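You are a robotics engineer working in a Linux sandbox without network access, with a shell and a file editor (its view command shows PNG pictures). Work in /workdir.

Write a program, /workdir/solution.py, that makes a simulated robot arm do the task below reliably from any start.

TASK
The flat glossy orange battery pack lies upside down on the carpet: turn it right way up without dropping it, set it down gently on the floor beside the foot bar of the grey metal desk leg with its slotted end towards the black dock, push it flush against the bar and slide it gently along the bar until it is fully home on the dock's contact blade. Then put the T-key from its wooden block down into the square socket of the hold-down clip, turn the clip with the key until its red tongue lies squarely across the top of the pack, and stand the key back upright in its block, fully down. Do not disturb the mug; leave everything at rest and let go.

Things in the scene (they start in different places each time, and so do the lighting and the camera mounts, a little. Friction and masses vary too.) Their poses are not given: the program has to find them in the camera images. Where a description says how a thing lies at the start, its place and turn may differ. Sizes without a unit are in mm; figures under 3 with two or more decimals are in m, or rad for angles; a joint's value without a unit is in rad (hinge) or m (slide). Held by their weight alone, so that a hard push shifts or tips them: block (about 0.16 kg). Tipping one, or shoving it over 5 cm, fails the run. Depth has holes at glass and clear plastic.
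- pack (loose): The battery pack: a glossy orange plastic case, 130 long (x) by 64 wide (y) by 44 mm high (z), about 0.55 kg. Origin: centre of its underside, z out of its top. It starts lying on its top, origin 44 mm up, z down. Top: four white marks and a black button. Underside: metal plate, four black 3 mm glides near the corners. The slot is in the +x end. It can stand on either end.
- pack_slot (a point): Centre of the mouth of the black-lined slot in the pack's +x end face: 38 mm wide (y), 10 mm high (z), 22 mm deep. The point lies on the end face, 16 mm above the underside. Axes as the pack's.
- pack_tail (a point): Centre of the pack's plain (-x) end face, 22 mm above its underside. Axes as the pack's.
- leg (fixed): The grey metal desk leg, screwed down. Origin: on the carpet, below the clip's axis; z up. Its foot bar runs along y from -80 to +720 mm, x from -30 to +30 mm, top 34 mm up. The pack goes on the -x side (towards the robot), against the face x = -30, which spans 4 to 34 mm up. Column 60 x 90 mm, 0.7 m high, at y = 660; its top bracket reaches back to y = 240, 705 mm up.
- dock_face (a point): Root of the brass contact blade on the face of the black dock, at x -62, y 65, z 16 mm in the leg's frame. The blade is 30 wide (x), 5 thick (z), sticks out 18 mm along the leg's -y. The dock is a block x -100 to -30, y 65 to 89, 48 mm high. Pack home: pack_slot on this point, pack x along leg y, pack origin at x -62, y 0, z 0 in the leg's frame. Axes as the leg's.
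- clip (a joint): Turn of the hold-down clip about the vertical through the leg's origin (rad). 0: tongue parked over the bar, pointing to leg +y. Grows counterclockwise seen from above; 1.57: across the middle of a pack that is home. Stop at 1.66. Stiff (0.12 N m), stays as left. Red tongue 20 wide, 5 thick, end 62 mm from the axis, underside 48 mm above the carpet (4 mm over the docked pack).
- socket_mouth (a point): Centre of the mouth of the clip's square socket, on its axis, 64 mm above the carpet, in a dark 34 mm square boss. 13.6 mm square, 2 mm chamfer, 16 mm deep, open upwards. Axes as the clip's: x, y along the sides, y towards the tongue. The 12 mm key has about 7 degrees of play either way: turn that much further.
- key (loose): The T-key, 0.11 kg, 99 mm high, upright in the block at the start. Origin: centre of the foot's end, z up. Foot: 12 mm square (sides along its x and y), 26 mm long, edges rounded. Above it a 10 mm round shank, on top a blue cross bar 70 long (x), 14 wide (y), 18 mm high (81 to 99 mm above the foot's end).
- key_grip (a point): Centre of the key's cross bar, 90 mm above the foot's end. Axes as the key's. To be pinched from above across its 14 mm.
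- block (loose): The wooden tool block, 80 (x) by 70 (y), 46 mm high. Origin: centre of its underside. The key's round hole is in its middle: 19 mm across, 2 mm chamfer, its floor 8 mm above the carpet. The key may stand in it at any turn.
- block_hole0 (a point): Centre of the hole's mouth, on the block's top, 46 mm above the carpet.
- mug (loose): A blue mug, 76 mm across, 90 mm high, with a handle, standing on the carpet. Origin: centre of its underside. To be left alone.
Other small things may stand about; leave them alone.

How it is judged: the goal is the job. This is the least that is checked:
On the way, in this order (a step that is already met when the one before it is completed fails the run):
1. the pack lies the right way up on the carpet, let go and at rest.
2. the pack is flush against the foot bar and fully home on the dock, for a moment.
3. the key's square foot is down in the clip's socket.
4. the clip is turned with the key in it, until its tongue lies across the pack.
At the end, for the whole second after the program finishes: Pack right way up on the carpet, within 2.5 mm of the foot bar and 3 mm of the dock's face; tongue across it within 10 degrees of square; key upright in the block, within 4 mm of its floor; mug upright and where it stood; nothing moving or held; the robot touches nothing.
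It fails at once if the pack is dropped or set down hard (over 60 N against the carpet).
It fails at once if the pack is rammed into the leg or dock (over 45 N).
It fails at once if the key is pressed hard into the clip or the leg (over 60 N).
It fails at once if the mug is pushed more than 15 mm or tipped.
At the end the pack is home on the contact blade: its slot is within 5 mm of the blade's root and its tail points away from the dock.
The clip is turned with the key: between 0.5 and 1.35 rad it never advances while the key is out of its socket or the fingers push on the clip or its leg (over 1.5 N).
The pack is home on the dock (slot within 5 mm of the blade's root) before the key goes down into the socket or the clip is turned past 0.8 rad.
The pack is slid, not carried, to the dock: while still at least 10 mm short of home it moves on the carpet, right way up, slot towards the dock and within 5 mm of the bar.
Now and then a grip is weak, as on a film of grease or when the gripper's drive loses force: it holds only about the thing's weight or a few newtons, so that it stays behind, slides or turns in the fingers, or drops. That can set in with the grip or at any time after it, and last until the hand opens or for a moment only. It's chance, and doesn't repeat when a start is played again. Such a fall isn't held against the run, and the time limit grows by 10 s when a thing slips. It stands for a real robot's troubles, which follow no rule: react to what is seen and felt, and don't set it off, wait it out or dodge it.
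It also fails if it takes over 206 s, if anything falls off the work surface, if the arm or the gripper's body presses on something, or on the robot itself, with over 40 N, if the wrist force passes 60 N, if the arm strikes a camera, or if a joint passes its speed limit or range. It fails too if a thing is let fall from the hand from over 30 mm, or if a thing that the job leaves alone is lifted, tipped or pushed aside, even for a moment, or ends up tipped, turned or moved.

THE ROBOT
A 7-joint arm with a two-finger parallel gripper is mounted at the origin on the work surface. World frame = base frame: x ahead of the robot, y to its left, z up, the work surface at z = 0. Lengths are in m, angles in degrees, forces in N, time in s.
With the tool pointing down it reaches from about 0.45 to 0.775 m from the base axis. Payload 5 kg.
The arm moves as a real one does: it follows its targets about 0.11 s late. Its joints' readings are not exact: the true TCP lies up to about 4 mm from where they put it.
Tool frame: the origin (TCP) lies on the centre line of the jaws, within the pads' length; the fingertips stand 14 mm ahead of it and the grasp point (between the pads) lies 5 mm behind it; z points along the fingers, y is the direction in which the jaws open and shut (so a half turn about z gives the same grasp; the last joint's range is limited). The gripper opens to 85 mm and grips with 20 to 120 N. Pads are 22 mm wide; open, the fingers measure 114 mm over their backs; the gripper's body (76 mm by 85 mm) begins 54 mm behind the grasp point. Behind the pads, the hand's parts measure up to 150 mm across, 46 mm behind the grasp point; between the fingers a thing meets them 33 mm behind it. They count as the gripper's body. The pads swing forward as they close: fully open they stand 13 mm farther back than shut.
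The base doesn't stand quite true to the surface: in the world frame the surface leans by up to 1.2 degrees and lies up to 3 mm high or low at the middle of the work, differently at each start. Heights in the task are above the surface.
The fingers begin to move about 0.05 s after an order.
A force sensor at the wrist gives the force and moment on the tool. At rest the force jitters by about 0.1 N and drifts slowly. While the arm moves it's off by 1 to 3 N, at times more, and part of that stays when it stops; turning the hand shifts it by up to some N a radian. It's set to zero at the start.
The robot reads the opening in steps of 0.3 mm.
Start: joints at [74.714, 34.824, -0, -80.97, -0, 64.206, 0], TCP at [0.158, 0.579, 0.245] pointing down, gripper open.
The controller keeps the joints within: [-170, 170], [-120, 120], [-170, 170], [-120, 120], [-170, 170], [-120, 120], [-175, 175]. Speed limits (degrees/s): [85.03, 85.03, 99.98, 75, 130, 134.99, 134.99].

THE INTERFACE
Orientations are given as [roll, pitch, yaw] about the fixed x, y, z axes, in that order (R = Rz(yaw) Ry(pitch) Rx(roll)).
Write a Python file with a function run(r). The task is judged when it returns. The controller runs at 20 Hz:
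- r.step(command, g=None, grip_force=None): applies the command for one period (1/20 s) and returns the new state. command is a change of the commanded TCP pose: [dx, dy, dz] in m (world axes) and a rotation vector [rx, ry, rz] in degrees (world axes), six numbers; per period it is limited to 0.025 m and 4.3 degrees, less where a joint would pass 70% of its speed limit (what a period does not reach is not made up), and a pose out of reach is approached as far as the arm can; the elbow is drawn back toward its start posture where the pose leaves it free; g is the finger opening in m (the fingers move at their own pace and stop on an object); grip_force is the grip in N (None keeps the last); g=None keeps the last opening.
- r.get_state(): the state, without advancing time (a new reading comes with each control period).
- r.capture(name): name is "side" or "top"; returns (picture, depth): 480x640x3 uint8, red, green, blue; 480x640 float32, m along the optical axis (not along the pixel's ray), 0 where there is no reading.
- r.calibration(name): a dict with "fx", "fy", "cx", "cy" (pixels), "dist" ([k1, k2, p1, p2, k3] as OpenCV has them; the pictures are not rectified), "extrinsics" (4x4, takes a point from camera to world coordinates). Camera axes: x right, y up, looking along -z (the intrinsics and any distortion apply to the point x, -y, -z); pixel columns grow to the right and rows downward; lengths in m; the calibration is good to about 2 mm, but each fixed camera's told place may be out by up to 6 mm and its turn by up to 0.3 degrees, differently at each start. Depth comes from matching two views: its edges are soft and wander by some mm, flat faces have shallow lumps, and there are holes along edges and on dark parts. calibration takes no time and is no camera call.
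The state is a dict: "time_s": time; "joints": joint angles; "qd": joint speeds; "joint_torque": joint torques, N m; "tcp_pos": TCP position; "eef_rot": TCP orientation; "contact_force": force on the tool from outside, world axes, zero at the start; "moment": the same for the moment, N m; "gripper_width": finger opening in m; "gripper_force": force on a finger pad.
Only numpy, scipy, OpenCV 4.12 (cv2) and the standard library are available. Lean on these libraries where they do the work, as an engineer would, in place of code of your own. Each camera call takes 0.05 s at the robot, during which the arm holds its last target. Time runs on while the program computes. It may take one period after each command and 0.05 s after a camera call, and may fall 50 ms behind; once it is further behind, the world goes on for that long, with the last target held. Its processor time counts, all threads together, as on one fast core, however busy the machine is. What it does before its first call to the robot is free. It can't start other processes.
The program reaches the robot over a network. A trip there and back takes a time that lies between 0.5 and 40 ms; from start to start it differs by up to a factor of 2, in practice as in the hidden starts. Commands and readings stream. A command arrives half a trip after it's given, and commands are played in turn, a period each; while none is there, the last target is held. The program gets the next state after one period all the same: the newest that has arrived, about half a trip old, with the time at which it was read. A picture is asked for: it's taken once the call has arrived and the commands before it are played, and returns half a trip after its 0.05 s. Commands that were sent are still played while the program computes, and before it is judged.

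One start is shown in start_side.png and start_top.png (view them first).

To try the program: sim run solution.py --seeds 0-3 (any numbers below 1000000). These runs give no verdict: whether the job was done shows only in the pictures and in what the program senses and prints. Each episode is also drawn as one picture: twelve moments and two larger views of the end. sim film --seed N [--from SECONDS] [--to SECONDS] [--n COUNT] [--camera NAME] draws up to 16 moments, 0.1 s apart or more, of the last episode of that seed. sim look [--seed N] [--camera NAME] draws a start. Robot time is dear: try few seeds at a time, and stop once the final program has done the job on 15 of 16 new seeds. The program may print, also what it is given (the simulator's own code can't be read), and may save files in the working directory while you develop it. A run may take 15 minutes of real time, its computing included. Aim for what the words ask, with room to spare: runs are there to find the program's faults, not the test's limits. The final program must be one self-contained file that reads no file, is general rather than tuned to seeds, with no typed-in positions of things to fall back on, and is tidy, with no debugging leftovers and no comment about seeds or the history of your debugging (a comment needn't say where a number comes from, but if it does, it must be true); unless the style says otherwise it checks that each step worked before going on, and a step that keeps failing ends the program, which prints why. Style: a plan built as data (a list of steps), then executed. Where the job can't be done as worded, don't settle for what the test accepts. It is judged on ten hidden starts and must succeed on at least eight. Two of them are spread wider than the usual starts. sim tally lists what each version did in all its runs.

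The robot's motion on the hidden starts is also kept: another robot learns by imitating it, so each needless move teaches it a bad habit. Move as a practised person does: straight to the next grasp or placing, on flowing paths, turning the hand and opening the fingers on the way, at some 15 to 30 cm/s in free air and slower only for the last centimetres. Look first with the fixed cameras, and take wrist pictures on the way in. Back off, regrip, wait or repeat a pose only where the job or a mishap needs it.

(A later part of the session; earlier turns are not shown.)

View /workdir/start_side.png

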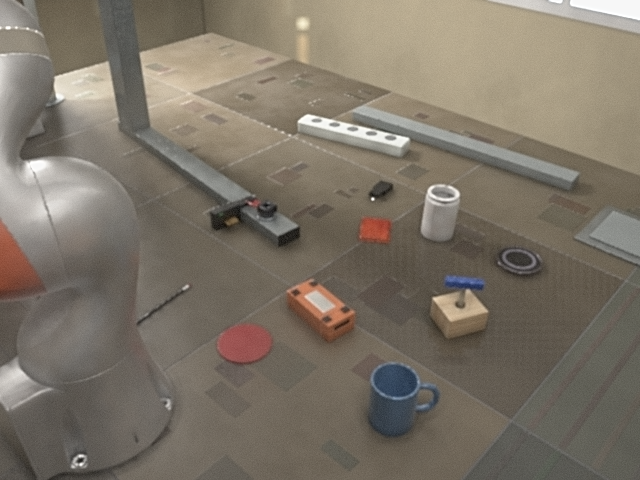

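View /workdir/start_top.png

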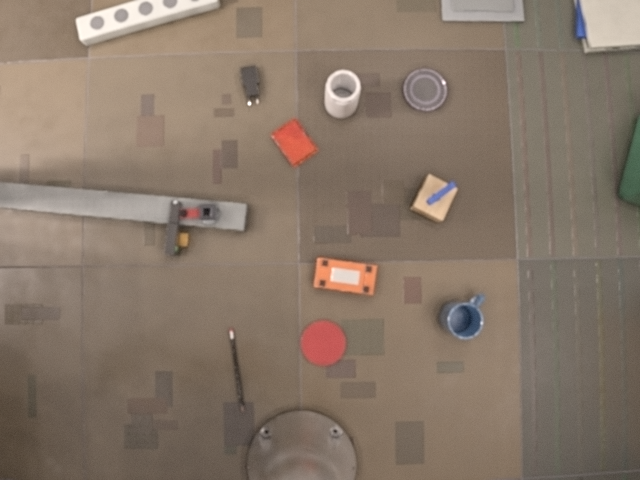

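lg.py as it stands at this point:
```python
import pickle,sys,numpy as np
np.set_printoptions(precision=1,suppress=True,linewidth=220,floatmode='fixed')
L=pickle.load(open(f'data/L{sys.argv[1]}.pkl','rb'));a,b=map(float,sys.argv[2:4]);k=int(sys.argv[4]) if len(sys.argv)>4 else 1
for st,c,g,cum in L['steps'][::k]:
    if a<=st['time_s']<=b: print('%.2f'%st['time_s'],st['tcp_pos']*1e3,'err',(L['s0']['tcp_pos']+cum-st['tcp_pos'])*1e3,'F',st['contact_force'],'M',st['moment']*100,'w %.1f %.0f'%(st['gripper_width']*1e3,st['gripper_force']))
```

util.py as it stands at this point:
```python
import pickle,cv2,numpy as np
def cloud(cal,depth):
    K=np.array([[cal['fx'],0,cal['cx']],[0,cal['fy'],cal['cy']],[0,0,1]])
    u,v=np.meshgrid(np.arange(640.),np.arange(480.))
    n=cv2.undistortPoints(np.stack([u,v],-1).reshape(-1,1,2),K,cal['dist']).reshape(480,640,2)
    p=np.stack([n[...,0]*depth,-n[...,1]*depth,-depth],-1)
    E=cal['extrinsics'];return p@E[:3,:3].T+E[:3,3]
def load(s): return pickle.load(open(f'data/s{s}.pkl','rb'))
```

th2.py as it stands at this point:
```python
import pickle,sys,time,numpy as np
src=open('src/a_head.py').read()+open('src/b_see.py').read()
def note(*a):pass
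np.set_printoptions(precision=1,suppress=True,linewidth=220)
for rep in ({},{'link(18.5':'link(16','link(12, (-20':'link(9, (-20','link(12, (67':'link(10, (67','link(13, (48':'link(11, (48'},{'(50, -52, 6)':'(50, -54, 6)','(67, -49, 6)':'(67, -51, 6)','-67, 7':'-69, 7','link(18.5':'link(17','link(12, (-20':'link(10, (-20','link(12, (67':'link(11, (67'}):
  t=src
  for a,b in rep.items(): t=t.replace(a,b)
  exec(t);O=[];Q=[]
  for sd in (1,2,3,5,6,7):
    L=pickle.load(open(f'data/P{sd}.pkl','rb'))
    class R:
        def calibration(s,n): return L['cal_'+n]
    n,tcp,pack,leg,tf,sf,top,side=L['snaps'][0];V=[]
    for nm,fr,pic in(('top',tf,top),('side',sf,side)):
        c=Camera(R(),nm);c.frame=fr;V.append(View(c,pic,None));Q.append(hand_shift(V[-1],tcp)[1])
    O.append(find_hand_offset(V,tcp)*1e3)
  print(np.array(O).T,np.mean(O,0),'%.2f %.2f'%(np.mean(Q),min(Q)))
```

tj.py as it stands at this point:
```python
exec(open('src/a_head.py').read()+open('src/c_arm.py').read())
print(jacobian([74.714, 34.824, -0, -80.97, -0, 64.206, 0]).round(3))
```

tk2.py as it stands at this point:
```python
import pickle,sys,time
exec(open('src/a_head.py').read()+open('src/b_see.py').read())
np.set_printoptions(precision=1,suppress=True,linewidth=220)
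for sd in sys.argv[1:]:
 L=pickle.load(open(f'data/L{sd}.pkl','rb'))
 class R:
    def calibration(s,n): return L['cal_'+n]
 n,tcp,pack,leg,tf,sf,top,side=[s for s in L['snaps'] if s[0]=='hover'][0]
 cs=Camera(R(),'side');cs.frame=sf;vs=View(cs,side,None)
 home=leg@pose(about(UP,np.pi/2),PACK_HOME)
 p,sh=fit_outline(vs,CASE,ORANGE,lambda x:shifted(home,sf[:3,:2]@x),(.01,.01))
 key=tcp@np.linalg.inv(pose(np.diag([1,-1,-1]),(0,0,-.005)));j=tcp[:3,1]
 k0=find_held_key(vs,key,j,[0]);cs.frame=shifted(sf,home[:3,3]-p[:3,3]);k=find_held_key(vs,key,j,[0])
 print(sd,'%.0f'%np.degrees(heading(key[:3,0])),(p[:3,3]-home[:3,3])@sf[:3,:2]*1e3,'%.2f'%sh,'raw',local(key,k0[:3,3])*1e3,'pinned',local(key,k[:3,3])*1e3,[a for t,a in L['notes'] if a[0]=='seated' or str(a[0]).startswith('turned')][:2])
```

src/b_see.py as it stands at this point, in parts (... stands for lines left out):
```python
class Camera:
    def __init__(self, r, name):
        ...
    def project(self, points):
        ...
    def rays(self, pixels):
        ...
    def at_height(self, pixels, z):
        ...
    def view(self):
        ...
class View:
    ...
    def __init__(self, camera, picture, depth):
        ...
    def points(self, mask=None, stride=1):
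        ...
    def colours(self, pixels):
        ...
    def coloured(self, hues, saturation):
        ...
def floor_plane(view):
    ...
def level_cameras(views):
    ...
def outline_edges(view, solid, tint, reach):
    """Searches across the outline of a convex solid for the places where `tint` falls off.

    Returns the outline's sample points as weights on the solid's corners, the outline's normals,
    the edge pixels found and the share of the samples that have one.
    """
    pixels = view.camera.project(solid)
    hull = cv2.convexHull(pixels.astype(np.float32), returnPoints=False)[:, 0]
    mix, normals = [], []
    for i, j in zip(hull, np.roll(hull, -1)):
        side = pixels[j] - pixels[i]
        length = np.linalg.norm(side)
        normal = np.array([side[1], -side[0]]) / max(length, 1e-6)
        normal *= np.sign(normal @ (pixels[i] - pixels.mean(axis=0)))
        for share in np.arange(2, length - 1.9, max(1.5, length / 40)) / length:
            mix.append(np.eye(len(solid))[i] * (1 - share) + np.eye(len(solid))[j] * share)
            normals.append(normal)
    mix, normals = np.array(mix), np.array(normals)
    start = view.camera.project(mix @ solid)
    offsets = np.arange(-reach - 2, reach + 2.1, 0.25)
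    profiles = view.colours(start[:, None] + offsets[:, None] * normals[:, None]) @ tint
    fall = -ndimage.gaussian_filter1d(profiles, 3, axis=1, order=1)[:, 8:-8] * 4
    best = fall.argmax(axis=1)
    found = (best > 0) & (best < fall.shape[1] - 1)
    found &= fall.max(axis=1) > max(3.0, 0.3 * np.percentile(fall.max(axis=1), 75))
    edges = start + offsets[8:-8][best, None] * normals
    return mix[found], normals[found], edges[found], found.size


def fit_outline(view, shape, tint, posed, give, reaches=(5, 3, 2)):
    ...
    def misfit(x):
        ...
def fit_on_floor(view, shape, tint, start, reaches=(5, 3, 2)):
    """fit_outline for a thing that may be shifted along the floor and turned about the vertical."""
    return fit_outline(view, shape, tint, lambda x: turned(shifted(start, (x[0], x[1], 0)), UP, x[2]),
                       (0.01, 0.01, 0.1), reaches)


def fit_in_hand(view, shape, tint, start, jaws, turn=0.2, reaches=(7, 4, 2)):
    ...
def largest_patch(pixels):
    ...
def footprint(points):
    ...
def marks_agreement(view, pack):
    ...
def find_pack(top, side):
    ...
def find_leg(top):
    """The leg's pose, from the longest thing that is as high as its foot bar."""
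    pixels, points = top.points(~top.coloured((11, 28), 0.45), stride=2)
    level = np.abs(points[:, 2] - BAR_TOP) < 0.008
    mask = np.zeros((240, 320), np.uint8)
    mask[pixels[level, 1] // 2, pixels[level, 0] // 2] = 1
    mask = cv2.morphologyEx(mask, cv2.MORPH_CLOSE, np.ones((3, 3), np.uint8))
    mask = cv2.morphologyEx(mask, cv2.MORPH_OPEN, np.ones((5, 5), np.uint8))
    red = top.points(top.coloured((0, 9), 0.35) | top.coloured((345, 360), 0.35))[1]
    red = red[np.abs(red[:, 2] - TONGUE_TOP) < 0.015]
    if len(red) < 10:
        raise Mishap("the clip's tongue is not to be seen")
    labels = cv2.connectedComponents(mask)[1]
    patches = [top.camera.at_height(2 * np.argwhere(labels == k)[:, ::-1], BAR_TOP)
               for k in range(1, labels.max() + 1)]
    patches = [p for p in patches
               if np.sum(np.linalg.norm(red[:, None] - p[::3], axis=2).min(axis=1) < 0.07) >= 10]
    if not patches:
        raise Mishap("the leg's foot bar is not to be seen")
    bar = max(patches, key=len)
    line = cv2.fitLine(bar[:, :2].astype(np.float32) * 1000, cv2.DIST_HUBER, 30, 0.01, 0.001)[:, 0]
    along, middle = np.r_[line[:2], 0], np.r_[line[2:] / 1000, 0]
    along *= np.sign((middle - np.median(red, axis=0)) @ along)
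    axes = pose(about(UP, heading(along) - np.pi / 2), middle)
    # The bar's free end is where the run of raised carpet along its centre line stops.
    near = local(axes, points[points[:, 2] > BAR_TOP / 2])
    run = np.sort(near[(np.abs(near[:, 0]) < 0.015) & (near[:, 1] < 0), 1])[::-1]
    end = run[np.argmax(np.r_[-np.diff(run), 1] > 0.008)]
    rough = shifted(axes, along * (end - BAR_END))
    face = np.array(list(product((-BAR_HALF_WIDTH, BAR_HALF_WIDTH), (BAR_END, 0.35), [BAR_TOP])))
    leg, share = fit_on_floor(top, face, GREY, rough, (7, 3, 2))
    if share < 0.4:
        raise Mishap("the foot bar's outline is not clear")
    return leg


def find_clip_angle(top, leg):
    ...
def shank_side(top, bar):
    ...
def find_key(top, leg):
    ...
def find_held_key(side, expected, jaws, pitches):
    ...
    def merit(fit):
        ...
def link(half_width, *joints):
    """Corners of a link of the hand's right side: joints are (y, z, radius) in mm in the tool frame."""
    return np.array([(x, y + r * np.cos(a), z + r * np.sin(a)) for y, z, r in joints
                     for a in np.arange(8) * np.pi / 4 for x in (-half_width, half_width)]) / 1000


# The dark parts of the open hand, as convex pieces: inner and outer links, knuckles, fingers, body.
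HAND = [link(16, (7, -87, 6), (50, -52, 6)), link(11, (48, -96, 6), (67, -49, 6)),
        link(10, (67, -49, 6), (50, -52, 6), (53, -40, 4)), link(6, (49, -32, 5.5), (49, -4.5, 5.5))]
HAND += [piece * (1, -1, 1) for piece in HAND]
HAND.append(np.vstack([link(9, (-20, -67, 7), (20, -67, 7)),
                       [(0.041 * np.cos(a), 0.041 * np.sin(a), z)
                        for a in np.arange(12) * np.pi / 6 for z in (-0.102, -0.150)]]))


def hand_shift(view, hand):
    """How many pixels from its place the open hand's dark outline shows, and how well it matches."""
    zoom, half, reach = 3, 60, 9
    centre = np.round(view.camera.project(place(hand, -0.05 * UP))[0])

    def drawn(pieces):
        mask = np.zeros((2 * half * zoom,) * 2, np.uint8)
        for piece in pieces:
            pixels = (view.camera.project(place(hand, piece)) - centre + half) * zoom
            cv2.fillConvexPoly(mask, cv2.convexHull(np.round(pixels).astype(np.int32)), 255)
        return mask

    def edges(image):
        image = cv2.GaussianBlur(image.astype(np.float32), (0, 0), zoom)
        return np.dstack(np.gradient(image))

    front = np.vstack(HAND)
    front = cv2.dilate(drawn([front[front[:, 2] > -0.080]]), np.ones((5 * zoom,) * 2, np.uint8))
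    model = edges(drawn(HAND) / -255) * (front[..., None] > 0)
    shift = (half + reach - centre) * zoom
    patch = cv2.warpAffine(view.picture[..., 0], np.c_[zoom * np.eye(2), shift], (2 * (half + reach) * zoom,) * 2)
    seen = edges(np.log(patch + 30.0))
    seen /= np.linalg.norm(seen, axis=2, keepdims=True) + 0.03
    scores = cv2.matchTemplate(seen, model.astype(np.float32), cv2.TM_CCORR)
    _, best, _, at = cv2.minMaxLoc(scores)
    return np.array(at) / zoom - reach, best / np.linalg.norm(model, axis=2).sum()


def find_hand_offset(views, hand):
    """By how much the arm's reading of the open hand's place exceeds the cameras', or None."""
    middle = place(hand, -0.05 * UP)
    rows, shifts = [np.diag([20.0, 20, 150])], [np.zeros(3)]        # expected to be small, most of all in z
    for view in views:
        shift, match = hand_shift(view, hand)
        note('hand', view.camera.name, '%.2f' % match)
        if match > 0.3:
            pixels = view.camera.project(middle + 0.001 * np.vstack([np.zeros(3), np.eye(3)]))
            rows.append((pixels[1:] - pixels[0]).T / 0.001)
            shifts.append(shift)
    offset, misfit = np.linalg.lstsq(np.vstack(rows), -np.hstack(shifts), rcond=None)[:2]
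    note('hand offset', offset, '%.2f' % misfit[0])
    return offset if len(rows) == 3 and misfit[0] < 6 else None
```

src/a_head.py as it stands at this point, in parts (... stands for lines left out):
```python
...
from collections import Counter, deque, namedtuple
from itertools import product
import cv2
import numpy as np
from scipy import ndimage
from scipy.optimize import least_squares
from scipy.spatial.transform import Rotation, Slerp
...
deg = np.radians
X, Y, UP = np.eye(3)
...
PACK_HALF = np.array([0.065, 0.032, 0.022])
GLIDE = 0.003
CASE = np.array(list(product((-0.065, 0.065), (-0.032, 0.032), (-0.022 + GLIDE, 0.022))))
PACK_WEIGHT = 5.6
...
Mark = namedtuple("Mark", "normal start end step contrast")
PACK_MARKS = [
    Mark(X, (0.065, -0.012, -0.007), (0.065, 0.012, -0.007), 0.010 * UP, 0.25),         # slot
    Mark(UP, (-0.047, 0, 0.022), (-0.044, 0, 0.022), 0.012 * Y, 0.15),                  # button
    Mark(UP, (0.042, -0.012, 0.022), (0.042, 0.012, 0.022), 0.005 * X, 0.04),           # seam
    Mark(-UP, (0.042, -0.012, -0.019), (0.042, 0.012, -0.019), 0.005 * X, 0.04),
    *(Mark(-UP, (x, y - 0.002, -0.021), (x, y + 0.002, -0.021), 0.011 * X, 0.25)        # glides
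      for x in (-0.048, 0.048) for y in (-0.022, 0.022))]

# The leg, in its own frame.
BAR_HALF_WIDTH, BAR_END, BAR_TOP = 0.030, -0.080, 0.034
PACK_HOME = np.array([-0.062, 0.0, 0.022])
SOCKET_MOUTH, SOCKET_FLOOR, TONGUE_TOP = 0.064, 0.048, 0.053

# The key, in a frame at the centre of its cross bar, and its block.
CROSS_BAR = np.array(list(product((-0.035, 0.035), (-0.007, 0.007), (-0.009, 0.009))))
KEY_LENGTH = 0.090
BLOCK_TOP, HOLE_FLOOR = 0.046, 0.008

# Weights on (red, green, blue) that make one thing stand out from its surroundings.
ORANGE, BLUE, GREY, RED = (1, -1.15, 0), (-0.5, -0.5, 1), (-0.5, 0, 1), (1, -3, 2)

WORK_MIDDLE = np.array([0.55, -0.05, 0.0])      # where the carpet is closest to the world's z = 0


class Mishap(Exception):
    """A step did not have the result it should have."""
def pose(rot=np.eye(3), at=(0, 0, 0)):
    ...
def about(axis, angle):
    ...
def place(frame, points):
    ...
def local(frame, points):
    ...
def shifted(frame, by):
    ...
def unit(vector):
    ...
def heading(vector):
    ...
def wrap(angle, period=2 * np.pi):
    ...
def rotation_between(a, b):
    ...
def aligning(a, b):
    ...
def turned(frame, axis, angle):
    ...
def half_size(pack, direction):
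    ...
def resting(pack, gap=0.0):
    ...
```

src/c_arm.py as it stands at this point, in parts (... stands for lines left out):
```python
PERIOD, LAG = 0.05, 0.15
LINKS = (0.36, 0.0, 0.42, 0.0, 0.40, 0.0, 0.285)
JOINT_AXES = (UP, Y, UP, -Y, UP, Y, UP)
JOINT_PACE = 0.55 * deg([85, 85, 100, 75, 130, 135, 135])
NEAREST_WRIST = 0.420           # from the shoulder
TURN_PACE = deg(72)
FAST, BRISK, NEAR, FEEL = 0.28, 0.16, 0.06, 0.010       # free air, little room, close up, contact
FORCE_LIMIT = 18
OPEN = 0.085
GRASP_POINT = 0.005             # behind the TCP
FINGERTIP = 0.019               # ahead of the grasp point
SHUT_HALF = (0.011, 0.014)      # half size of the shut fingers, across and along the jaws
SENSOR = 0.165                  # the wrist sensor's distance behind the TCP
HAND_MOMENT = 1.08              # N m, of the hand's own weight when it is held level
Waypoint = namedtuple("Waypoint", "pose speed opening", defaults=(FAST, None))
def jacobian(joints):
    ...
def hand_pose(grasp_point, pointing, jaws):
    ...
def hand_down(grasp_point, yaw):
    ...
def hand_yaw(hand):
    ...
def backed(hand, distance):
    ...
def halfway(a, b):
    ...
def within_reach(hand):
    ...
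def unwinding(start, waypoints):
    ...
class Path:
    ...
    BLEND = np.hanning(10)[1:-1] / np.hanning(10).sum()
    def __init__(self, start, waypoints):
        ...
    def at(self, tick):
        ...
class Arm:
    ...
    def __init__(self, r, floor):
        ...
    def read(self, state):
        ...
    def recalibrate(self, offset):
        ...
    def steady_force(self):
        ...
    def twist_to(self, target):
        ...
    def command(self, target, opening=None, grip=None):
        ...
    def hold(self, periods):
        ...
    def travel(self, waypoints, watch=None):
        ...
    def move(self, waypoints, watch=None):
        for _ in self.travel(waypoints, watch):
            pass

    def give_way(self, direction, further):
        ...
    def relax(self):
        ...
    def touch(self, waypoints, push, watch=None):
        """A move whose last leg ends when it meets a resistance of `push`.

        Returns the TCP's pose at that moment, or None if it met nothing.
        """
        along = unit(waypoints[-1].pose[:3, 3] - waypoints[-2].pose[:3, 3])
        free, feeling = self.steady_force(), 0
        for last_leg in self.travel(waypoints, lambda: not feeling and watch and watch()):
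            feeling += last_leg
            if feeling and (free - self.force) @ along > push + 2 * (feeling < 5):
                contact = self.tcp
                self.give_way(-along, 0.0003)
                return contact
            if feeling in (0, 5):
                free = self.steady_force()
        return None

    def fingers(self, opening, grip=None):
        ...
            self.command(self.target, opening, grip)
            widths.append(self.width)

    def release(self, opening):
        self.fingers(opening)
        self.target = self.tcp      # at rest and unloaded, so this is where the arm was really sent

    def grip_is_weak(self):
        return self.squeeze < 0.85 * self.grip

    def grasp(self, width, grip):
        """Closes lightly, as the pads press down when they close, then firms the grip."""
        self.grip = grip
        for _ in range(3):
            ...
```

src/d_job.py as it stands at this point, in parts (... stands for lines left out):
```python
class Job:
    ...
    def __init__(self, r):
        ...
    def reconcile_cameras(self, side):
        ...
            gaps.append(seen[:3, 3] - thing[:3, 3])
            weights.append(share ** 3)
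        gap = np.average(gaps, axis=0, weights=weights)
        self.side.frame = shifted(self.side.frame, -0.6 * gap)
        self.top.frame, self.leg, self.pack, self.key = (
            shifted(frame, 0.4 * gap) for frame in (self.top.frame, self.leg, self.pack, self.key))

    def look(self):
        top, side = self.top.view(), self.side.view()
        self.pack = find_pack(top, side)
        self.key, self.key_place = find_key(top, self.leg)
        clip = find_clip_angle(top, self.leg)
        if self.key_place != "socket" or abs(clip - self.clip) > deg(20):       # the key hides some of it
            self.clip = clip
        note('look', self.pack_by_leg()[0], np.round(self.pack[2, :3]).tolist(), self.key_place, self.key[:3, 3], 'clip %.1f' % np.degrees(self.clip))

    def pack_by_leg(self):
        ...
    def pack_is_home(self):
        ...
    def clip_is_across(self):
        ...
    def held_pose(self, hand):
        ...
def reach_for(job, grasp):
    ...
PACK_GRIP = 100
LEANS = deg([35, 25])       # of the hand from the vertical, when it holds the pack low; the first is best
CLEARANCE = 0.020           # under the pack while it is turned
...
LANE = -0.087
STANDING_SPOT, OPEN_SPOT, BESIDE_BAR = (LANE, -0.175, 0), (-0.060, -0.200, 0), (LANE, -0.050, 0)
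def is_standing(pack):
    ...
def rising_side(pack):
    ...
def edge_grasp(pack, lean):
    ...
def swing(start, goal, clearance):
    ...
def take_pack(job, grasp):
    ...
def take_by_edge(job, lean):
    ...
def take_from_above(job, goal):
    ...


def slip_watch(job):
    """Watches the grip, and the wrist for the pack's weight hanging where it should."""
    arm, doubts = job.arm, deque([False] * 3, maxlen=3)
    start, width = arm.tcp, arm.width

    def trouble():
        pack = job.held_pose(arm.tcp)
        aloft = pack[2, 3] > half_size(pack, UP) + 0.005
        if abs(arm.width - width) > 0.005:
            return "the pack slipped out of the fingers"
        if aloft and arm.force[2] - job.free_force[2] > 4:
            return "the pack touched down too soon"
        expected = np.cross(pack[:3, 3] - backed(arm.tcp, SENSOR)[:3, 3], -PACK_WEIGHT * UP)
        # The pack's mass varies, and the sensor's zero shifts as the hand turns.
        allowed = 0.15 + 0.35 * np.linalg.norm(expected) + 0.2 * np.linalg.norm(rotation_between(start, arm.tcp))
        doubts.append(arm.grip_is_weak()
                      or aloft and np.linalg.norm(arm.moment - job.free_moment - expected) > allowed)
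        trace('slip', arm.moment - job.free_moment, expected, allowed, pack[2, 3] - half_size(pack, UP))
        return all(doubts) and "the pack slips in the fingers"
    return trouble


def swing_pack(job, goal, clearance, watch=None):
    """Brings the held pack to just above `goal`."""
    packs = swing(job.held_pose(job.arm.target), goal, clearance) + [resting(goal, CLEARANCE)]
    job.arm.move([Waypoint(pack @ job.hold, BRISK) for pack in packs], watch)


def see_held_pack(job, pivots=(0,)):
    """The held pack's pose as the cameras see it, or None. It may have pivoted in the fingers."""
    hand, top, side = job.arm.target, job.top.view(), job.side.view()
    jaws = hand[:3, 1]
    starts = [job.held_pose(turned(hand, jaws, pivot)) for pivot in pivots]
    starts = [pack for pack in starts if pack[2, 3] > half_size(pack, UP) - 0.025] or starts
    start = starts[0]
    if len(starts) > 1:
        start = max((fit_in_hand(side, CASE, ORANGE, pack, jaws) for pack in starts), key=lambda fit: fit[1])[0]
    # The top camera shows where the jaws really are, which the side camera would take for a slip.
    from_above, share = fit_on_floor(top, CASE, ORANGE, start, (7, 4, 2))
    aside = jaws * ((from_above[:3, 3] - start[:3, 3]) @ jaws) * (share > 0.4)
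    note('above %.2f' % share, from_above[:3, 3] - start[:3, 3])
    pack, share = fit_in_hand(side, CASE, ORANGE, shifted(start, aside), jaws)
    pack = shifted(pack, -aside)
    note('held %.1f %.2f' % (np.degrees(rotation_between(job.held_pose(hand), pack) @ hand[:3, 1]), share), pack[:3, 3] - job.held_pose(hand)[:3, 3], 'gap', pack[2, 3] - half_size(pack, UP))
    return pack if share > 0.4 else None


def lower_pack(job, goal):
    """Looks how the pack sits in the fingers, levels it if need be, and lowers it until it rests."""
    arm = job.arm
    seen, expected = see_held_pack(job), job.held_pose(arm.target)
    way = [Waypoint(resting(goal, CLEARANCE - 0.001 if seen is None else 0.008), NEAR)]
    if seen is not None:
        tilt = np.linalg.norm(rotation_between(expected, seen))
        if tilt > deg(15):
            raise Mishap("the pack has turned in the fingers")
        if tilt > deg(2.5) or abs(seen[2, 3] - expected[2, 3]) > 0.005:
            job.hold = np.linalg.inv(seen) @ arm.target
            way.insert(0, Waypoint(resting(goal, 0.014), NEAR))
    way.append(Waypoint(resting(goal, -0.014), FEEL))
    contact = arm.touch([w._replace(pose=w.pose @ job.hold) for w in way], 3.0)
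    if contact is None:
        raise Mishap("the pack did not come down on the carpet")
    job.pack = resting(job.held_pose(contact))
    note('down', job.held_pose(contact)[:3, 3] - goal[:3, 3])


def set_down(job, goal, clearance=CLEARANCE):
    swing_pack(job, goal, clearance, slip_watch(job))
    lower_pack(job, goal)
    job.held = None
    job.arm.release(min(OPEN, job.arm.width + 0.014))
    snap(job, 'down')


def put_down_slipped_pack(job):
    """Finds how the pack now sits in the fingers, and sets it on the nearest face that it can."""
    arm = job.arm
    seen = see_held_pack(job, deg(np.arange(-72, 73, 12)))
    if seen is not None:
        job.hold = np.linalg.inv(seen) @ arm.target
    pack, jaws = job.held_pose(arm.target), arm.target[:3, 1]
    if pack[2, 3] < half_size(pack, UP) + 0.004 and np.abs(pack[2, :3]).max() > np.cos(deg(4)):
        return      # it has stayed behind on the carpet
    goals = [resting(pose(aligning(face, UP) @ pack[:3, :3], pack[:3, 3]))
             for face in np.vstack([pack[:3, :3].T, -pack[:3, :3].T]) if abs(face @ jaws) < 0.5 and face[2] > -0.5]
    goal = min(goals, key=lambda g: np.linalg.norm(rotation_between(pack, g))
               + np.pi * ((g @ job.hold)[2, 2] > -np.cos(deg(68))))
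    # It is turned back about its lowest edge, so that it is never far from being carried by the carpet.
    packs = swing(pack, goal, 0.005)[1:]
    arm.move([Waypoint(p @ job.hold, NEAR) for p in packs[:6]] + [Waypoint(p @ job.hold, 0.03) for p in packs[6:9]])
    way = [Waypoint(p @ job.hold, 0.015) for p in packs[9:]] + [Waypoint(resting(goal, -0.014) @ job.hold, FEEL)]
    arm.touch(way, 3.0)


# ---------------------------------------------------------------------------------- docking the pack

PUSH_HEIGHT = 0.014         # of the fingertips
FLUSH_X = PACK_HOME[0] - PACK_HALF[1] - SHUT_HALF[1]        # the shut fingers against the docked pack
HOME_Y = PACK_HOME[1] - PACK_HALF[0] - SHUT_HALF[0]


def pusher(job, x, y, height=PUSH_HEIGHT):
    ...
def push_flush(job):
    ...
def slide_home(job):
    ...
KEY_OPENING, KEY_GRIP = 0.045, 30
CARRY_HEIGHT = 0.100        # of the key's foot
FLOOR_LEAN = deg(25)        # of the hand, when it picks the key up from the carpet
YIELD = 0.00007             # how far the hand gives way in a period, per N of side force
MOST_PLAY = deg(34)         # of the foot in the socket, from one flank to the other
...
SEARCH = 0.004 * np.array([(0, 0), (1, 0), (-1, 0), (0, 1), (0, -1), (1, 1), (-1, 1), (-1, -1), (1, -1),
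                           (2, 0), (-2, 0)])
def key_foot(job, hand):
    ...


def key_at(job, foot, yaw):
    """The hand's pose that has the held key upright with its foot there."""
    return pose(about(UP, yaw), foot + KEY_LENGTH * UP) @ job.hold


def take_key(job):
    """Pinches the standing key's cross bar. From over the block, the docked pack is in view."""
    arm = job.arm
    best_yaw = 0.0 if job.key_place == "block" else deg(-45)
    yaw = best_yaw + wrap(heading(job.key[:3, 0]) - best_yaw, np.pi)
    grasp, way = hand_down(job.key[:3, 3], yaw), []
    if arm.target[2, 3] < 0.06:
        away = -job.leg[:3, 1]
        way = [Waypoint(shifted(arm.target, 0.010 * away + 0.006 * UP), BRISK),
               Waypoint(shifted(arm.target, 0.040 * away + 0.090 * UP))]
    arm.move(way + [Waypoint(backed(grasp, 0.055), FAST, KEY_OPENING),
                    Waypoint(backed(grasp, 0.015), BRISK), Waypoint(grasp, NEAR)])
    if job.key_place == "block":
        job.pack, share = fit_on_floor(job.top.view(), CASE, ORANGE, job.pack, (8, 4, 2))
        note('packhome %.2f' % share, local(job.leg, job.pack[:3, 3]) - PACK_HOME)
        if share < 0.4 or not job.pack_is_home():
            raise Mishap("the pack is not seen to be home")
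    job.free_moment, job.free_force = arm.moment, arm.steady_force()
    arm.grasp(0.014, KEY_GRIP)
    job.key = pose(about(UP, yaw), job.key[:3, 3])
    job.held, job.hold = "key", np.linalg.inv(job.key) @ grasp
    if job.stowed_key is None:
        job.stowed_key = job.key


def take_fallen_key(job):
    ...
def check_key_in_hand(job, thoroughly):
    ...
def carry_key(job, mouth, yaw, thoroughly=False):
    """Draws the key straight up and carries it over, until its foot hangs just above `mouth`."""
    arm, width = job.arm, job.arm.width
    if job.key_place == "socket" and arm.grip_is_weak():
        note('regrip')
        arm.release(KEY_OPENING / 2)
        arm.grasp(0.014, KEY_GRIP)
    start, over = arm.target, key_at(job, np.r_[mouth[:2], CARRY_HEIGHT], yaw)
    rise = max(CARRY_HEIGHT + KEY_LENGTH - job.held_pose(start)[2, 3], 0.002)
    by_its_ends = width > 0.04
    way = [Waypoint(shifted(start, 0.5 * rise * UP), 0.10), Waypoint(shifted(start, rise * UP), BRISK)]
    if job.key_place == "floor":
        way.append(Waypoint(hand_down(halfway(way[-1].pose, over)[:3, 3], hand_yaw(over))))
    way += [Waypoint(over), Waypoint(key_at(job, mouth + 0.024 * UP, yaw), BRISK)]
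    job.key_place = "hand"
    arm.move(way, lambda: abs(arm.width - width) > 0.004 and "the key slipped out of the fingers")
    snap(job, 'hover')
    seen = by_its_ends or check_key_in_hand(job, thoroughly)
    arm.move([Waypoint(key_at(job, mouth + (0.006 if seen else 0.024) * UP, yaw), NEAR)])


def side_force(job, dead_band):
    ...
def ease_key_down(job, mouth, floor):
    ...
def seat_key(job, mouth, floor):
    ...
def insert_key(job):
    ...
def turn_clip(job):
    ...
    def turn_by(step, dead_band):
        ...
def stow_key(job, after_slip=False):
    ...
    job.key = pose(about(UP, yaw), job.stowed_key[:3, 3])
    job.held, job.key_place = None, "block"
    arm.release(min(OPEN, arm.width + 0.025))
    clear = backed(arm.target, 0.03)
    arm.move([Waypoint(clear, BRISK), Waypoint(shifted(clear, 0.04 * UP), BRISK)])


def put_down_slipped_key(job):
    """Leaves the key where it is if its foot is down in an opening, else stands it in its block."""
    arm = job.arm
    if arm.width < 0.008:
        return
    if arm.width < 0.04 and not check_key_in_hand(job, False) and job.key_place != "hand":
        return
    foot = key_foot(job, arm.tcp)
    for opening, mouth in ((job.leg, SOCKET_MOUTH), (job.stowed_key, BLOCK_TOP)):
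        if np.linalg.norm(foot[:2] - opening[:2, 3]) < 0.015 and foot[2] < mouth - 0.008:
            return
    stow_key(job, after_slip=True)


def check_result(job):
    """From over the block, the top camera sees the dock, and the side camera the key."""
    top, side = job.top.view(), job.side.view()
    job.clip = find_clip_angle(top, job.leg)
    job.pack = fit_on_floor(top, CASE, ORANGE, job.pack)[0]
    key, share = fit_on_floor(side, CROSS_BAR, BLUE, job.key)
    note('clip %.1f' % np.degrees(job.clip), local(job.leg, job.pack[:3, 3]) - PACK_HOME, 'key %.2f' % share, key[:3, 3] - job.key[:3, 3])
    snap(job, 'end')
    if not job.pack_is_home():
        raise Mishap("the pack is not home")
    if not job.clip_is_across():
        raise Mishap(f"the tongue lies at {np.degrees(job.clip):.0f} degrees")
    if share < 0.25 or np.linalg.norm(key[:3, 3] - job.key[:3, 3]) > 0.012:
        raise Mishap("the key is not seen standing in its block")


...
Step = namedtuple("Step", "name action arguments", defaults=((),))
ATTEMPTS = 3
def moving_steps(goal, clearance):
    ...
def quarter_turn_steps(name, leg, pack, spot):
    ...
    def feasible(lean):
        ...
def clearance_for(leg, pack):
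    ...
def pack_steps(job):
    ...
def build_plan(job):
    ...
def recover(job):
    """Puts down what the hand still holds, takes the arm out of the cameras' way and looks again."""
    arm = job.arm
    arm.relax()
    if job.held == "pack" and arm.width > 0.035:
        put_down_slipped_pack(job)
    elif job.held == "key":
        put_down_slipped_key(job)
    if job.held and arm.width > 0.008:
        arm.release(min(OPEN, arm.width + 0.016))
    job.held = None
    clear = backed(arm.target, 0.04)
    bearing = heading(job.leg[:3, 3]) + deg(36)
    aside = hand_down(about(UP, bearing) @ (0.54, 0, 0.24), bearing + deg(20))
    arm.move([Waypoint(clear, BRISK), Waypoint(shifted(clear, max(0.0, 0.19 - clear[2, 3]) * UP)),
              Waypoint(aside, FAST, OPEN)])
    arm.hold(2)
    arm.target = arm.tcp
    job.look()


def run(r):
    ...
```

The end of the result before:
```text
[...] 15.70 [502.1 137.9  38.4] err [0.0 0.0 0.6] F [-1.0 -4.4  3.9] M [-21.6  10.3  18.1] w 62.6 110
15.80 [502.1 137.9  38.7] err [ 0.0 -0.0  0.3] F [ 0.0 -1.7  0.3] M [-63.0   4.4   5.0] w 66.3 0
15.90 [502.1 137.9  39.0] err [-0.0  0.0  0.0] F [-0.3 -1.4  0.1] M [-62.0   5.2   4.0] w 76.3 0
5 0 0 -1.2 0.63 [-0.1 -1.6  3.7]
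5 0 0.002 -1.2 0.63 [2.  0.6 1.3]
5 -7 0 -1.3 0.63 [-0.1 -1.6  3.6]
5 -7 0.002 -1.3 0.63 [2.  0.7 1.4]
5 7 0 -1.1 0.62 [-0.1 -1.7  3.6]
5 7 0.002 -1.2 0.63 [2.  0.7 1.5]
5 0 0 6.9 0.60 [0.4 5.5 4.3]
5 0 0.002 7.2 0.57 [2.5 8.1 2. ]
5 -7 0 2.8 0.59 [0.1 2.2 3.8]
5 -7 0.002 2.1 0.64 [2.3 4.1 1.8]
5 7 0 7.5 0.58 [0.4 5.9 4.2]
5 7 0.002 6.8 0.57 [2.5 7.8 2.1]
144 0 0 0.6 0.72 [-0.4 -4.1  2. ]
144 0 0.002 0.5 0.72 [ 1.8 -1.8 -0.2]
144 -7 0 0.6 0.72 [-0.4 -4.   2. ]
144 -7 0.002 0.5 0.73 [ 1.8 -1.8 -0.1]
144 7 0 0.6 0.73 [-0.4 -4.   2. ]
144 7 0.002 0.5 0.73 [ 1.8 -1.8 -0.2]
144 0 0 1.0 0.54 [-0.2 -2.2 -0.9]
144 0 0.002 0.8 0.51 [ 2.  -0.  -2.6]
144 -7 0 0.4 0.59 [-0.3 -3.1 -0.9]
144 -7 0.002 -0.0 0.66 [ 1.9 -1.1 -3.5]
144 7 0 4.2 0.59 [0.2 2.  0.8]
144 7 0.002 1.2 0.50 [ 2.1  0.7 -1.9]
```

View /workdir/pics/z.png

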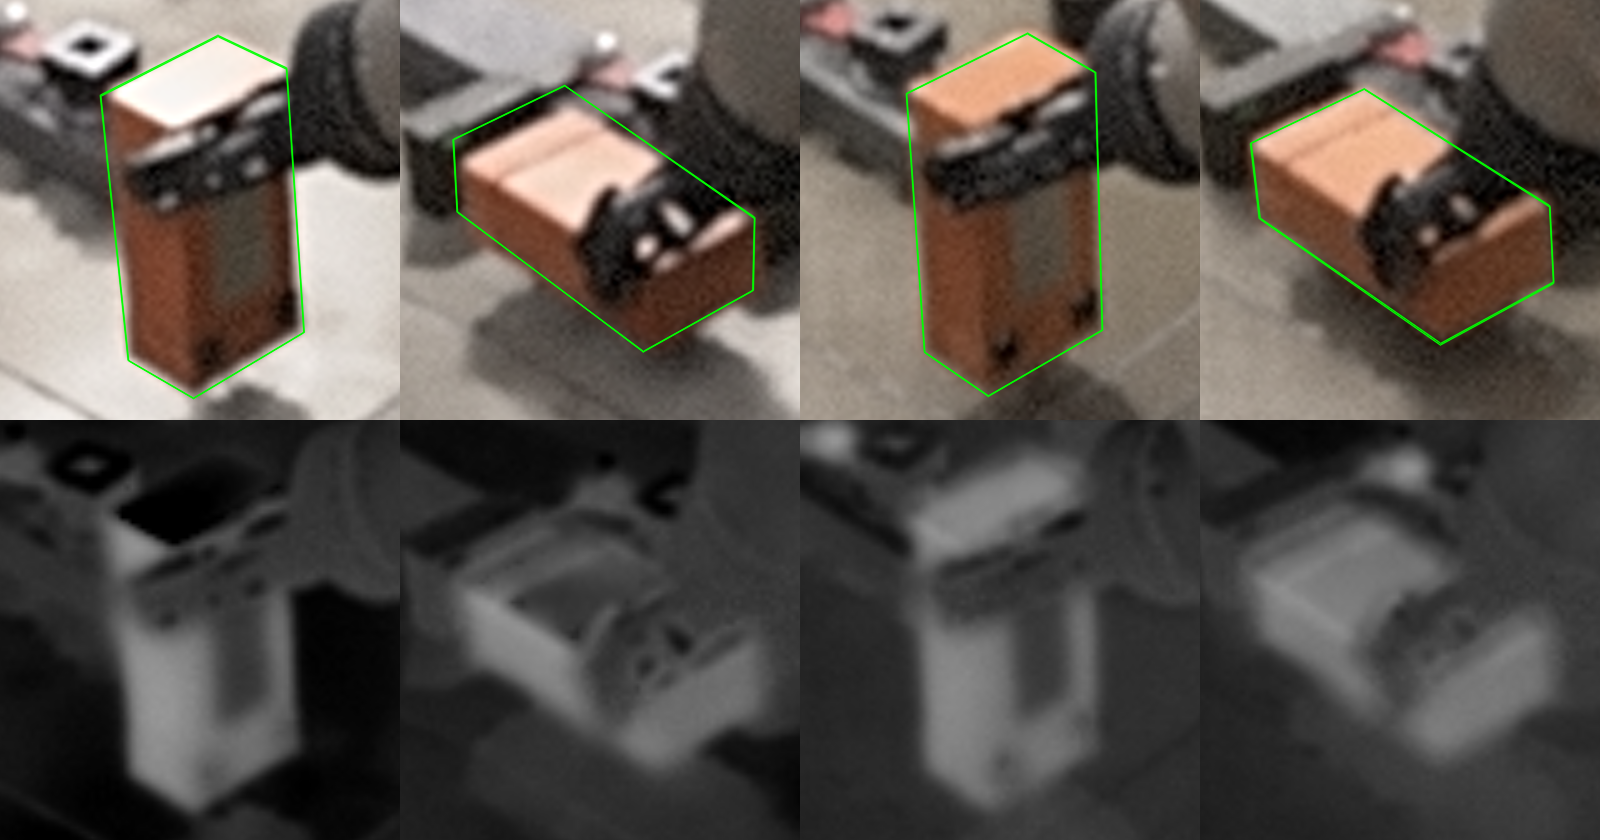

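```bash
cd /workdir; python3 lg.py 144 27.3 28.2 2; cat > th4.py <<'E'
import pickle,sys,time,numpy as np
def note(*a):pass
src=open('src/a_head.py').read()+open('src/b_see.py').read()
np.set_printoptions(precision=1,suppress=True,linewidth=220)
exec(src);D=[]
for sd in (2,3,4,5,144):
    L=pickle.load(open(f'data/L{sd}.pkl','rb'))
    class R:
        def calibration(s,n): return L['cal_'+n]
    sn=[s for s in L['snaps'] if s[0]=='down'];ts=[t for t,a in L['notes'] if str(a[0]).startswith('held')]
    if sd==3: ts=ts[-1:]
    for (n,tcp,pack,leg,tf,sf,top,side),t in zip(sn,ts):
        pic=[v[0] for tt,nm,v in L['caps'] if nm=='side' and abs(tt-t)<.01][0]
        c=Camera(R(),'side');c.frame=sf;D.append((View(c,pic,None),tcp[:3,1],resting(pack,.021)))
old="    best = fall.argmax(axis=1)"
def sharp(c): return {"profiles = view.colours(start[:, None] + offsets[:, None] * normals[:, None]) @ tint":"colours = view.colours(start[:, None] + offsets[:, None] * normals[:, None]); profiles = colours @ tint",old:f"    step = np.abs(ndimage.gaussian_filter1d(np.log(colours.mean(axis=2)+20), 2, axis=1, order=1))[:, 8:-8]*4\n    best = (fall*(step+{c})).argmax(axis=1)"}
for name,rep,tint in (('base',{},ORANGE),('R-G',{},(1,-1,0)),('1.1R-G',{},(1.1,-1,0)),('R-B',{},(1,0,-1)),('R-.8B',{},(1,-.4,-.4)),('sharp',sharp(.05),ORANGE),('sharp R-G',sharp(.05),(1,-1,0)),('sharp1.1',sharp(.05),(1.1,-1,0)),('sharp1.1b',sharp(.15),(1.1,-1,0))):
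    t=src
    for a,b in rep.items(): assert a in t; t=t.replace(a,b)
    exec(t);O=[]
    for v,j,st in D:
        f=[fit_in_hand(v,CASE,tint,turned(st,j,deg(a)),j) for a in(0,-8,8)]
        O.append([np.degrees(rotation_between(st,q)@j) for q,sh in f]+[max(sh for q,sh in f)*10])
    O=np.array(O);print(name,'rms %.2f max %.1f'%(np.sqrt((O[:,:3]**2).mean()),abs(O[:,:3]).max()),O[:,0],O[:,3])
E
python3 th4.py
```

```text
27.37 [ 594.8 -326.9   95.1] err [-0.0  0.0 -0.1] F [ 0.4 -1.5  0.9] M [-13.1  -0.5   2.4] w 13.5 26
27.47 [ 594.8 -326.9   95.2] err [-0.1  0.0  0.2] F [ 0.5 -1.3 -0.0] M [-9.9 -0.6  2.4] w 13.5 25
27.57 [ 594.7 -326.9   95.3] err [0.0 0.0 0.3] F [ 0.5 -1.0 -1.0] M [-4.2 -1.4  2.4] w 13.5 31
27.67 [ 594.7 -326.9   95.7] err [ 0.0 -0.0  1.9] F [ 0.3 -0.9 -0.3] M [-1.9 -0.2  2.2] w 14.1 3
27.77 [ 594.7 -326.9   97.6] err [ 0.1 -0.1  6.1] F [ 0.3 -1.1 -0.8] M [-5.4 -1.5  2.3] w 14.1 2
27.87 [ 594.7 -326.9  103.1] err [ 0.1 -0.2  9.9] F [ 1.1 -1.3 -1.0] M [-6.3 -1.6  2.2] w 14.1 2
27.97 [ 594.7 -327.0  111.8] err [ 0.0 -0.1 11.2] F [ 0.2 -0.3 -0.4] M [-3.5 -0.6  2.6] w 14.1 1
28.07 [ 594.7 -327.1  121.7] err [ 0.0 -0.1 11.7] F [ 0.5 -1.4 -0.3] M [-3.9 -1.0  2.1] w 13.8 2
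28.17 [ 594.7 -327.2  132.0] err [ 0.0 -0.0  8.1] F [ 0.2 -0.8 -0.1] M [-3.3  0.4  2.1] w 1.4 0
base rms 2.37 max 7.2 [ 0.3 -0.8 -0.5 -0.1 -1.9 -1.3  7.2  0.6  1.1] [8.2 6.3 6.4 7.3 6.8 6.5 6.6 7.3 6.6]
R-G rms 1.28 max 2.1 [-1.3  0.5 -0.1 -1.4  1.3 -1.9  1.4 -1.3  1.2] [7.6 7.6 8.4 7.4 7.9 6.  8.6 7.6 8.5]
1.1R-G rms 2.20 max 7.3 [-2.4  0.5  0.1 -0.4  1.2 -5.2  1.6 -1.7  1.4] [7.1 7.2 8.3 6.6 8.  3.7 7.1 6.3 8.6]
R-B rms 1.29 max 2.4 [-1.4  0.5 -0.1 -1.4  1.2 -2.4  1.4 -1.1  1. ] [7.5 7.6 8.3 7.5 8.  6.1 8.7 7.4 8.6]
R-.8B rms 3.16 max 8.0 [-1.3  0.8  0.4  0.6  1.7 -4.4  0.8 -6.1  1. ] [5.7 6.4 7.6 5.7 7.1 4.4 6.6 4.7 7.7]
sharp rms 1.74 max 4.3 [-0.7  2.2  0.5 -2.3  1.2 -1.6  4.3 -1.2  1.9] [8.5 6.7 7.7 7.8 7.7 6.1 7.4 6.7 8.1]
sharp R-G rms 1.84 max 3.2 [-2.3  0.4  0.2 -2.1  1.5 -3.2  0.7 -2.5  1.3] [7.2 6.6 7.9 7.5 7.7 5.7 8.6 6.4 8.6]
sharp1.1 rms 2.17 max 4.0 [-3.2  0.1  0.2 -2.   1.6 -3.5  1.  -3.   1.4] [7.2 6.7 7.8 7.  7.6 4.2 7.7 6.2 8.6]
sharp1.1b rms 2.23 max 3.8 [-3.1  0.4  0.2 -2.   1.2 -3.7  1.4 -3.2  1.4] [7.4 6.8 8.  6.9 8.  4.3 7.9 6.1 8.6]
```

```bash
cd /workdir; python3 - <<'E'
s=open('src/a_head.py').read()
s=s.replace("(1, -1.15, 0)","(1, -1, 0)")
s=s.replace("PACK_HOME =","BAR_FACE = np.array(list(product((-BAR_HALF_WIDTH, BAR_HALF_WIDTH), (BAR_END, 0.35), [BAR_TOP])))\nPACK_HOME =")
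open('src/a_head.py','w').write(s)
s=open('src/b_see.py').read()
s=s.replace('''turned about the vertical."""
''','''turned about the vertical."""
    if view.camera.name == "top":       # from above, the sides are too dim to count
        shape = shape[np.argsort(place(start, shape)[:, 2])[-4:]]
''')
import re
s=re.sub(r"    face = np.array\(list\(product.*\n","",s).replace("fit_on_floor(top, face,","fit_on_floor(top, BAR_FACE,")
s=s.replace('''    middle = place(hand, -0.05 * UP)
''','''    hand = shifted(hand, -HAND_BIAS * hand[:3, 0] * np.sign(hand[2, 0]))
    middle = place(hand, -0.05 * UP)
''').replace('''def hand_shift''','''HAND_BIAS = 0.004       # a leaning hand matches this much towards its lower side, as compared with touch


def hand_shift''').replace("for z in (-0.102, -0.150)]]))\n\n\n","for z in (-0.102, -0.150)]]))\n")
open('src/b_see.py','w').write(s)

s=open('src/c_arm.py').read()
s=s.replace("self.travel(waypoints, lambda: not feeling and watch and watch())","self.travel(waypoints, watch)")
s=s.replace('''    def grip_is_weak(self):
        return self.squeeze < 0.85 * self.grip''','''    def grip_is_weak(self, share=0.85):
        return self.squeeze < share * self.grip''')
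open('src/c_arm.py','w').write(s)

s=open('src/d_job.py').read()
s=s.replace('''    def look(self):
        top, side = self.top.view(), self.side.view()''','''    def view_from_above(self):
        """A picture from the top camera, its slight sway taken out by where the foot bar shows."""
        top = self.top.view()
        leg, share = fit_on_floor(top, BAR_FACE, GREY, self.leg, (3, 2))
        note('sway %.2f' % share, leg[:3, 3] - self.leg[:3, 3])
        if share > 0.4:
            self.top.frame = shifted(self.top.frame, self.leg[:3, 3] - leg[:3, 3])
        return top

    def look(self):
        top, side = self.view_from_above(), self.side.view()''')
s=s.replace("fit_on_floor(job.top.view(), CASE","fit_on_floor(job.view_from_above(), CASE").replace('''    top, side = job.top.view(), job.side.view()
    job.clip''','''    top, side = job.view_from_above(), job.side.view()
    job.clip''')
s=s.replace('''        if aloft and arm.force[2]''','''        if arm.grip_is_weak(0.75):
            return "the grip on the pack gave way"
        if aloft and arm.force[2]''').replace('''doubts.append(arm.grip_is_weak()
                      or aloft and''','doubts.append(aloft and')
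a=s.index('def swing_pack');b=s.index('def see_held_pack')
s=s[:a]+'''def set_down(job, goal, clearance=CLEARANCE):
    """Swings the held pack over to `goal`, lowers it until it is felt to rest, and lets go."""
    arm, margin = job.arm, 0.011 if job.calibrated else 0.018
    way = [Waypoint(pack @ job.hold, BRISK) for pack in swing(job.pack, goal, clearance)]
    way += [Waypoint(resting(goal, CLEARANCE) @ job.hold, BRISK)] * (clearance > CLEARANCE)
    way += [Waypoint(resting(goal, margin) @ job.hold, 0.04), Waypoint(resting(goal, -margin) @ job.hold, FEEL)]
    contact = arm.touch(way, 3.0, slip_watch(job))
    if contact is None:
        raise Mishap("the pack did not come down on the carpet")
    note('down', job.held_pose(contact)[2, 3] - goal[2, 3])
    job.pack, job.held = resting(job.held_pose(contact)), None
    arm.release(min(OPEN, arm.width + 0.014))


'''+s[b:]
a=s.index('def see_held_pack');b=s.index('def put_down_slipped_pack')
s=s[:a]+'''def see_held_pack(job):
    """The held pack's pose as the cameras see it, or None. It may have pivoted in the fingers."""
    hand, top, side = job.arm.target, job.top.view(), job.side.view()
    jaws = hand[:3, 1]
    starts = [job.held_pose(turned(hand, jaws, pivot)) for pivot in deg(np.arange(-72, 73, 12))]
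    starts = [resting(pack) if pack[2, 3] < half_size(pack, UP) else pack
              for pack in starts if pack[2, 3] > half_size(pack, UP) - 0.035]
    pack = max((fit_in_hand(side, CASE, ORANGE, start, jaws) for start in starts), key=lambda fit: fit[1])[0]
    # The top camera shows where the jaws really are, which the side camera would take for a slip.
    from_above, share = fit_on_floor(top, CASE, ORANGE, pack)
    aside = jaws * np.clip((from_above[:3, 3] - pack[:3, 3]) @ jaws, -0.004, 0.004) * (share > 0.5)
    pack, share = fit_in_hand(side, CASE, ORANGE, shifted(pack, aside), jaws)
    note('held %.1f %.2f' % (np.degrees(rotation_between(job.held_pose(hand), pack) @ hand[:3, 1]), share), pack[:3, 3] - job.held_pose(hand)[:3, 3], 'gap', pack[2, 3] - half_size(pack, UP))
    return shifted(pack, -aside) if share > 0.4 else None


'''+s[b:]
s=s.replace("see_held_pack(job, deg(np.arange(-72, 73, 12)))","see_held_pack(job)")
a=s.index('    # It is turned back about its lowest');b=s.index('# ---------------------------------------------------------------------------------- docking')
s=s[:a]+'''    # It stays close to the carpet, in case the grip gives way again.
    way = [Waypoint(p @ job.hold, NEAR) for p in swing(pack, goal, 0.008)[1:]]
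    arm.touch(way + [Waypoint(resting(goal, -0.012) @ job.hold, FEEL)], 3.0)


'''+s[b:]
s=s.replace('''    if arm.target[2, 3] < 0.06:
        away = -job.leg[:3, 1]
        way = [Waypoint(shifted(arm.target, 0.010 * away + 0.006 * UP), BRISK),
               Waypoint(shifted(arm.target, 0.040 * away + 0.090 * UP))]
    arm.move(way + [Waypoint(backed(grasp, 0.055), FAST, KEY_OPENING),
                    Waypoint(backed(grasp, 0.015), BRISK), Waypoint(grasp, NEAR)])
''','''    if arm.target[2, 3] < 0.06:     # still behind the pack
        away = -job.leg[:3, 1]
        way = [Waypoint(shifted(arm.target, 0.010 * away + 0.006 * UP), BRISK),
               Waypoint(shifted(arm.target, 0.040 * away + 0.090 * UP))]
    if np.linalg.norm(arm.target[:3, 3] - grasp[:3, 3]) > 0.03 or abs(wrap(hand_yaw(arm.target) - yaw)) > 0.1:
        way += [Waypoint(backed(grasp, 0.055), FAST, KEY_OPENING), Waypoint(backed(grasp, 0.015), BRISK)]
    arm.move(way + [Waypoint(grasp, NEAR)])
''')
s=s.replace('''    job.key_place = "hand"
    arm.move(way, lambda: abs(arm.width - width) > 0.004 and "the key slipped out of the fingers")
''','''
    def trouble():
        if abs(arm.width - width) > 0.004:
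            return "the key slipped out of the fingers"
        return arm.grip_is_weak(0.6) and opening_under(job) and "the grip on the key gave way"

    job.key_place = "hand"
    arm.move(way, trouble)
''')
s=s.replace('''def take_key(job):''','''def opening_under(job):
    """The opening that the held key's foot is down in, as (name, where the key stands in it), or None."""
    foot = key_foot(job, job.arm.tcp)
    for name, frame, mouth, floor in (("socket", job.leg, SOCKET_MOUTH, SOCKET_FLOOR),
                                      ("block", job.stowed_key, BLOCK_TOP, HOLE_FLOOR)):
        if np.linalg.norm(foot[:2] - frame[:2, 3]) < 0.015 and foot[2] < mouth - 0.008:
            return name, np.r_[frame[:2, 3], floor + KEY_LENGTH]
    return None


def take_key(job):''')
a=s.index('def put_down_slipped_key');b=s.index('def check_result')
s=s[:a]+'''def put_down_slipped_key(job):
    """Lowers the key where it is if its foot is down in an opening, else stands it in its block."""
    arm = job.arm
    if arm.width < 0.04:
        check_key_in_hand(job, False)
    opening = opening_under(job)
    if opening is None:
        stow_key(job, after_slip=True)
        return
    job.key_place, standing = opening
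    drop = job.held_pose(arm.target)[2, 3] - standing[2]
    if drop > 0.004:
        arm.touch([Waypoint(arm.target), Waypoint(shifted(arm.target, -drop * UP), 0.015)], 3.0)
    job.key, job.held = pose(about(UP, heading(job.held_pose(arm.target)[:3, 0])), standing), None
    arm.release(KEY_OPENING if arm.width < 0.04 else OPEN)


'''+s[b:]
s=s.replace('''    elif job.held == "key":
        put_down_slipped_key(job)
''','''    elif job.held == "key" and arm.width > 0.008:
        put_down_slipped_key(job)
        if job.key_place == "block" or not job.clip_is_across() and job.clip < deg(20):
            return      # the key stands where the hand has just put it, and nothing else has changed
''')
s=s.replace('''        if job.key_place == "block" or not job.clip_is_across() and job.clip < deg(20):
            return      # the key stands where the hand has just put it, and nothing else has changed
''','''        if job.clip < deg(20):
            return      # the key stands where the hand has just put it, and nothing else has changed
''')
open('src/d_job.py','w').write(s)
E
cat > tp5.py <<'E'
import time,sys,numpy as np
from util import load
def note(*a):pass
exec(open('src/a_head.py').read()+open('src/b_see.py').read())
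class R:
    def __init__(s,d,i=0): s.d=d;s.i=i
    def calibration(s,n): return s.d['cal_'+n]
    def capture(s,n): return s.d[n][s.i]
np.set_printoptions(precision=1,suppress=True,linewidth=200)
f=lambda T:np.r_[T[:2,3]*1e3,np.degrees(heading(T[:3,0]))]
for s in range(8):
    r=R(load(s),0);top,side=[Camera(r,n).view() for n in('top','side')]
    fl=level_cameras([top,side]);pack=find_pack(top,side);leg=find_leg(top);key,_=find_key(top,leg)
    ps,s1=fit_on_floor(side,CASE,ORANGE,pack,(6,3,2));ks,s2=fit_on_floor(side,CROSS_BAR,BLUE,key,(6,3,2))
    s3=fit_on_floor(top,CASE,ORANGE,pack,(2,))[1];s4=fit_on_floor(top,CROSS_BAR,BLUE,key,(2,))[1]
    blk=np.array(list(product((-.04,.04),(-.035,.035),(.046,))))
    b=max((fit_on_floor(top,blk,(1,.5,-1),pose(about(UP,a),np.r_[key[:2,3],0]),(5,3,2)) for a in deg(np.arange(0,180,10))),key=lambda x:x[1])
    print(s,f(pack),f(ps)-f(pack),'key',f(key),f(ks)-f(key),'%.2f %.2f %.2f %.2f'%(s1,s2,s3,s4),'key-block',(key[:2,3]-b[0][:2,3])*1e3,'%.2f'%b[1])
E
python3 tp5.py; python3 th2.py | head -3
```

```text
0 [539.8 -89.1 -92.1] [ 0.4 -2.7 -0.3] key [ 619.9 -272.7  152.5] [ 0.5 -3.1  1. ] 0.92 1.00 0.96 1.00 key-block [0.1 1.2] 0.88
1 [587.8  41.3 -85.1] [ 6.5 -6.8 -1.2] key [ 587.  -296.4  177.6] [ 7.7 -5.   1.8] 0.91 0.48 0.95 1.00 key-block [ 6.5 -2.1] 0.72
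2 [452.5  79.  -71.3] [-1.1  4.5 -0.3] key [ 614.9 -283.1  127.1] [-0.7  3.5 -0.1] 0.90 1.00 0.99 1.00 key-block [-0.9 -0.2] 0.84
3 [584.1 -13.1 -64.7] [-3.1  1.2 -0.5] key [ 581.8 -305.6  161.3] [-3.8  0.4  0.8] 0.82 0.98 1.00 1.00 key-block [ 1.7 -1.4] 0.84
4 [483.8 -17.  -97. ] [ 1.3 -3.3  0.6] key [ 601.8 -303.2  158.7] [ 4.  -3.5  0.5] 0.91 1.00 0.99 1.00 key-block [-0.6 -0.2] 0.87
5 [ 537.8 -124.7  -84.7] [ 1.5 -0.  -0.3] key [ 576.4 -304.3  132.2] [ 1.8 -1.   0.9] 0.90 1.00 1.00 1.00 key-block [-2.6  0.3] 0.77
6 [527.1   2.6 -87.5] [ 5.5  5.3 -0.4] key [ 630.4 -291.    18. ] [3.7 2.5 0.4] 0.92 1.00 0.96 1.00 key-block [1.1 1.1] 0.77
7 [573.8  -8.8 -82.7] [ 6.8  8.4 -0.6] key [ 588.1 -277.4    1.1] [7.1 7.7 0.4] 0.91 0.88 0.93 1.00 key-block [ 7.  -0.2] 0.73
[[ 4.6 -5.7 -0.9 -1.2 -1.5  2.1]
 [-3.1 -5.6  1.6 -2.8 -2.8 -3.3]
 [-0.8 -1.1 -0.9 -0.4  1.6  3.8]] [-0.4 -2.7  0.4] 0.50 0.40
```

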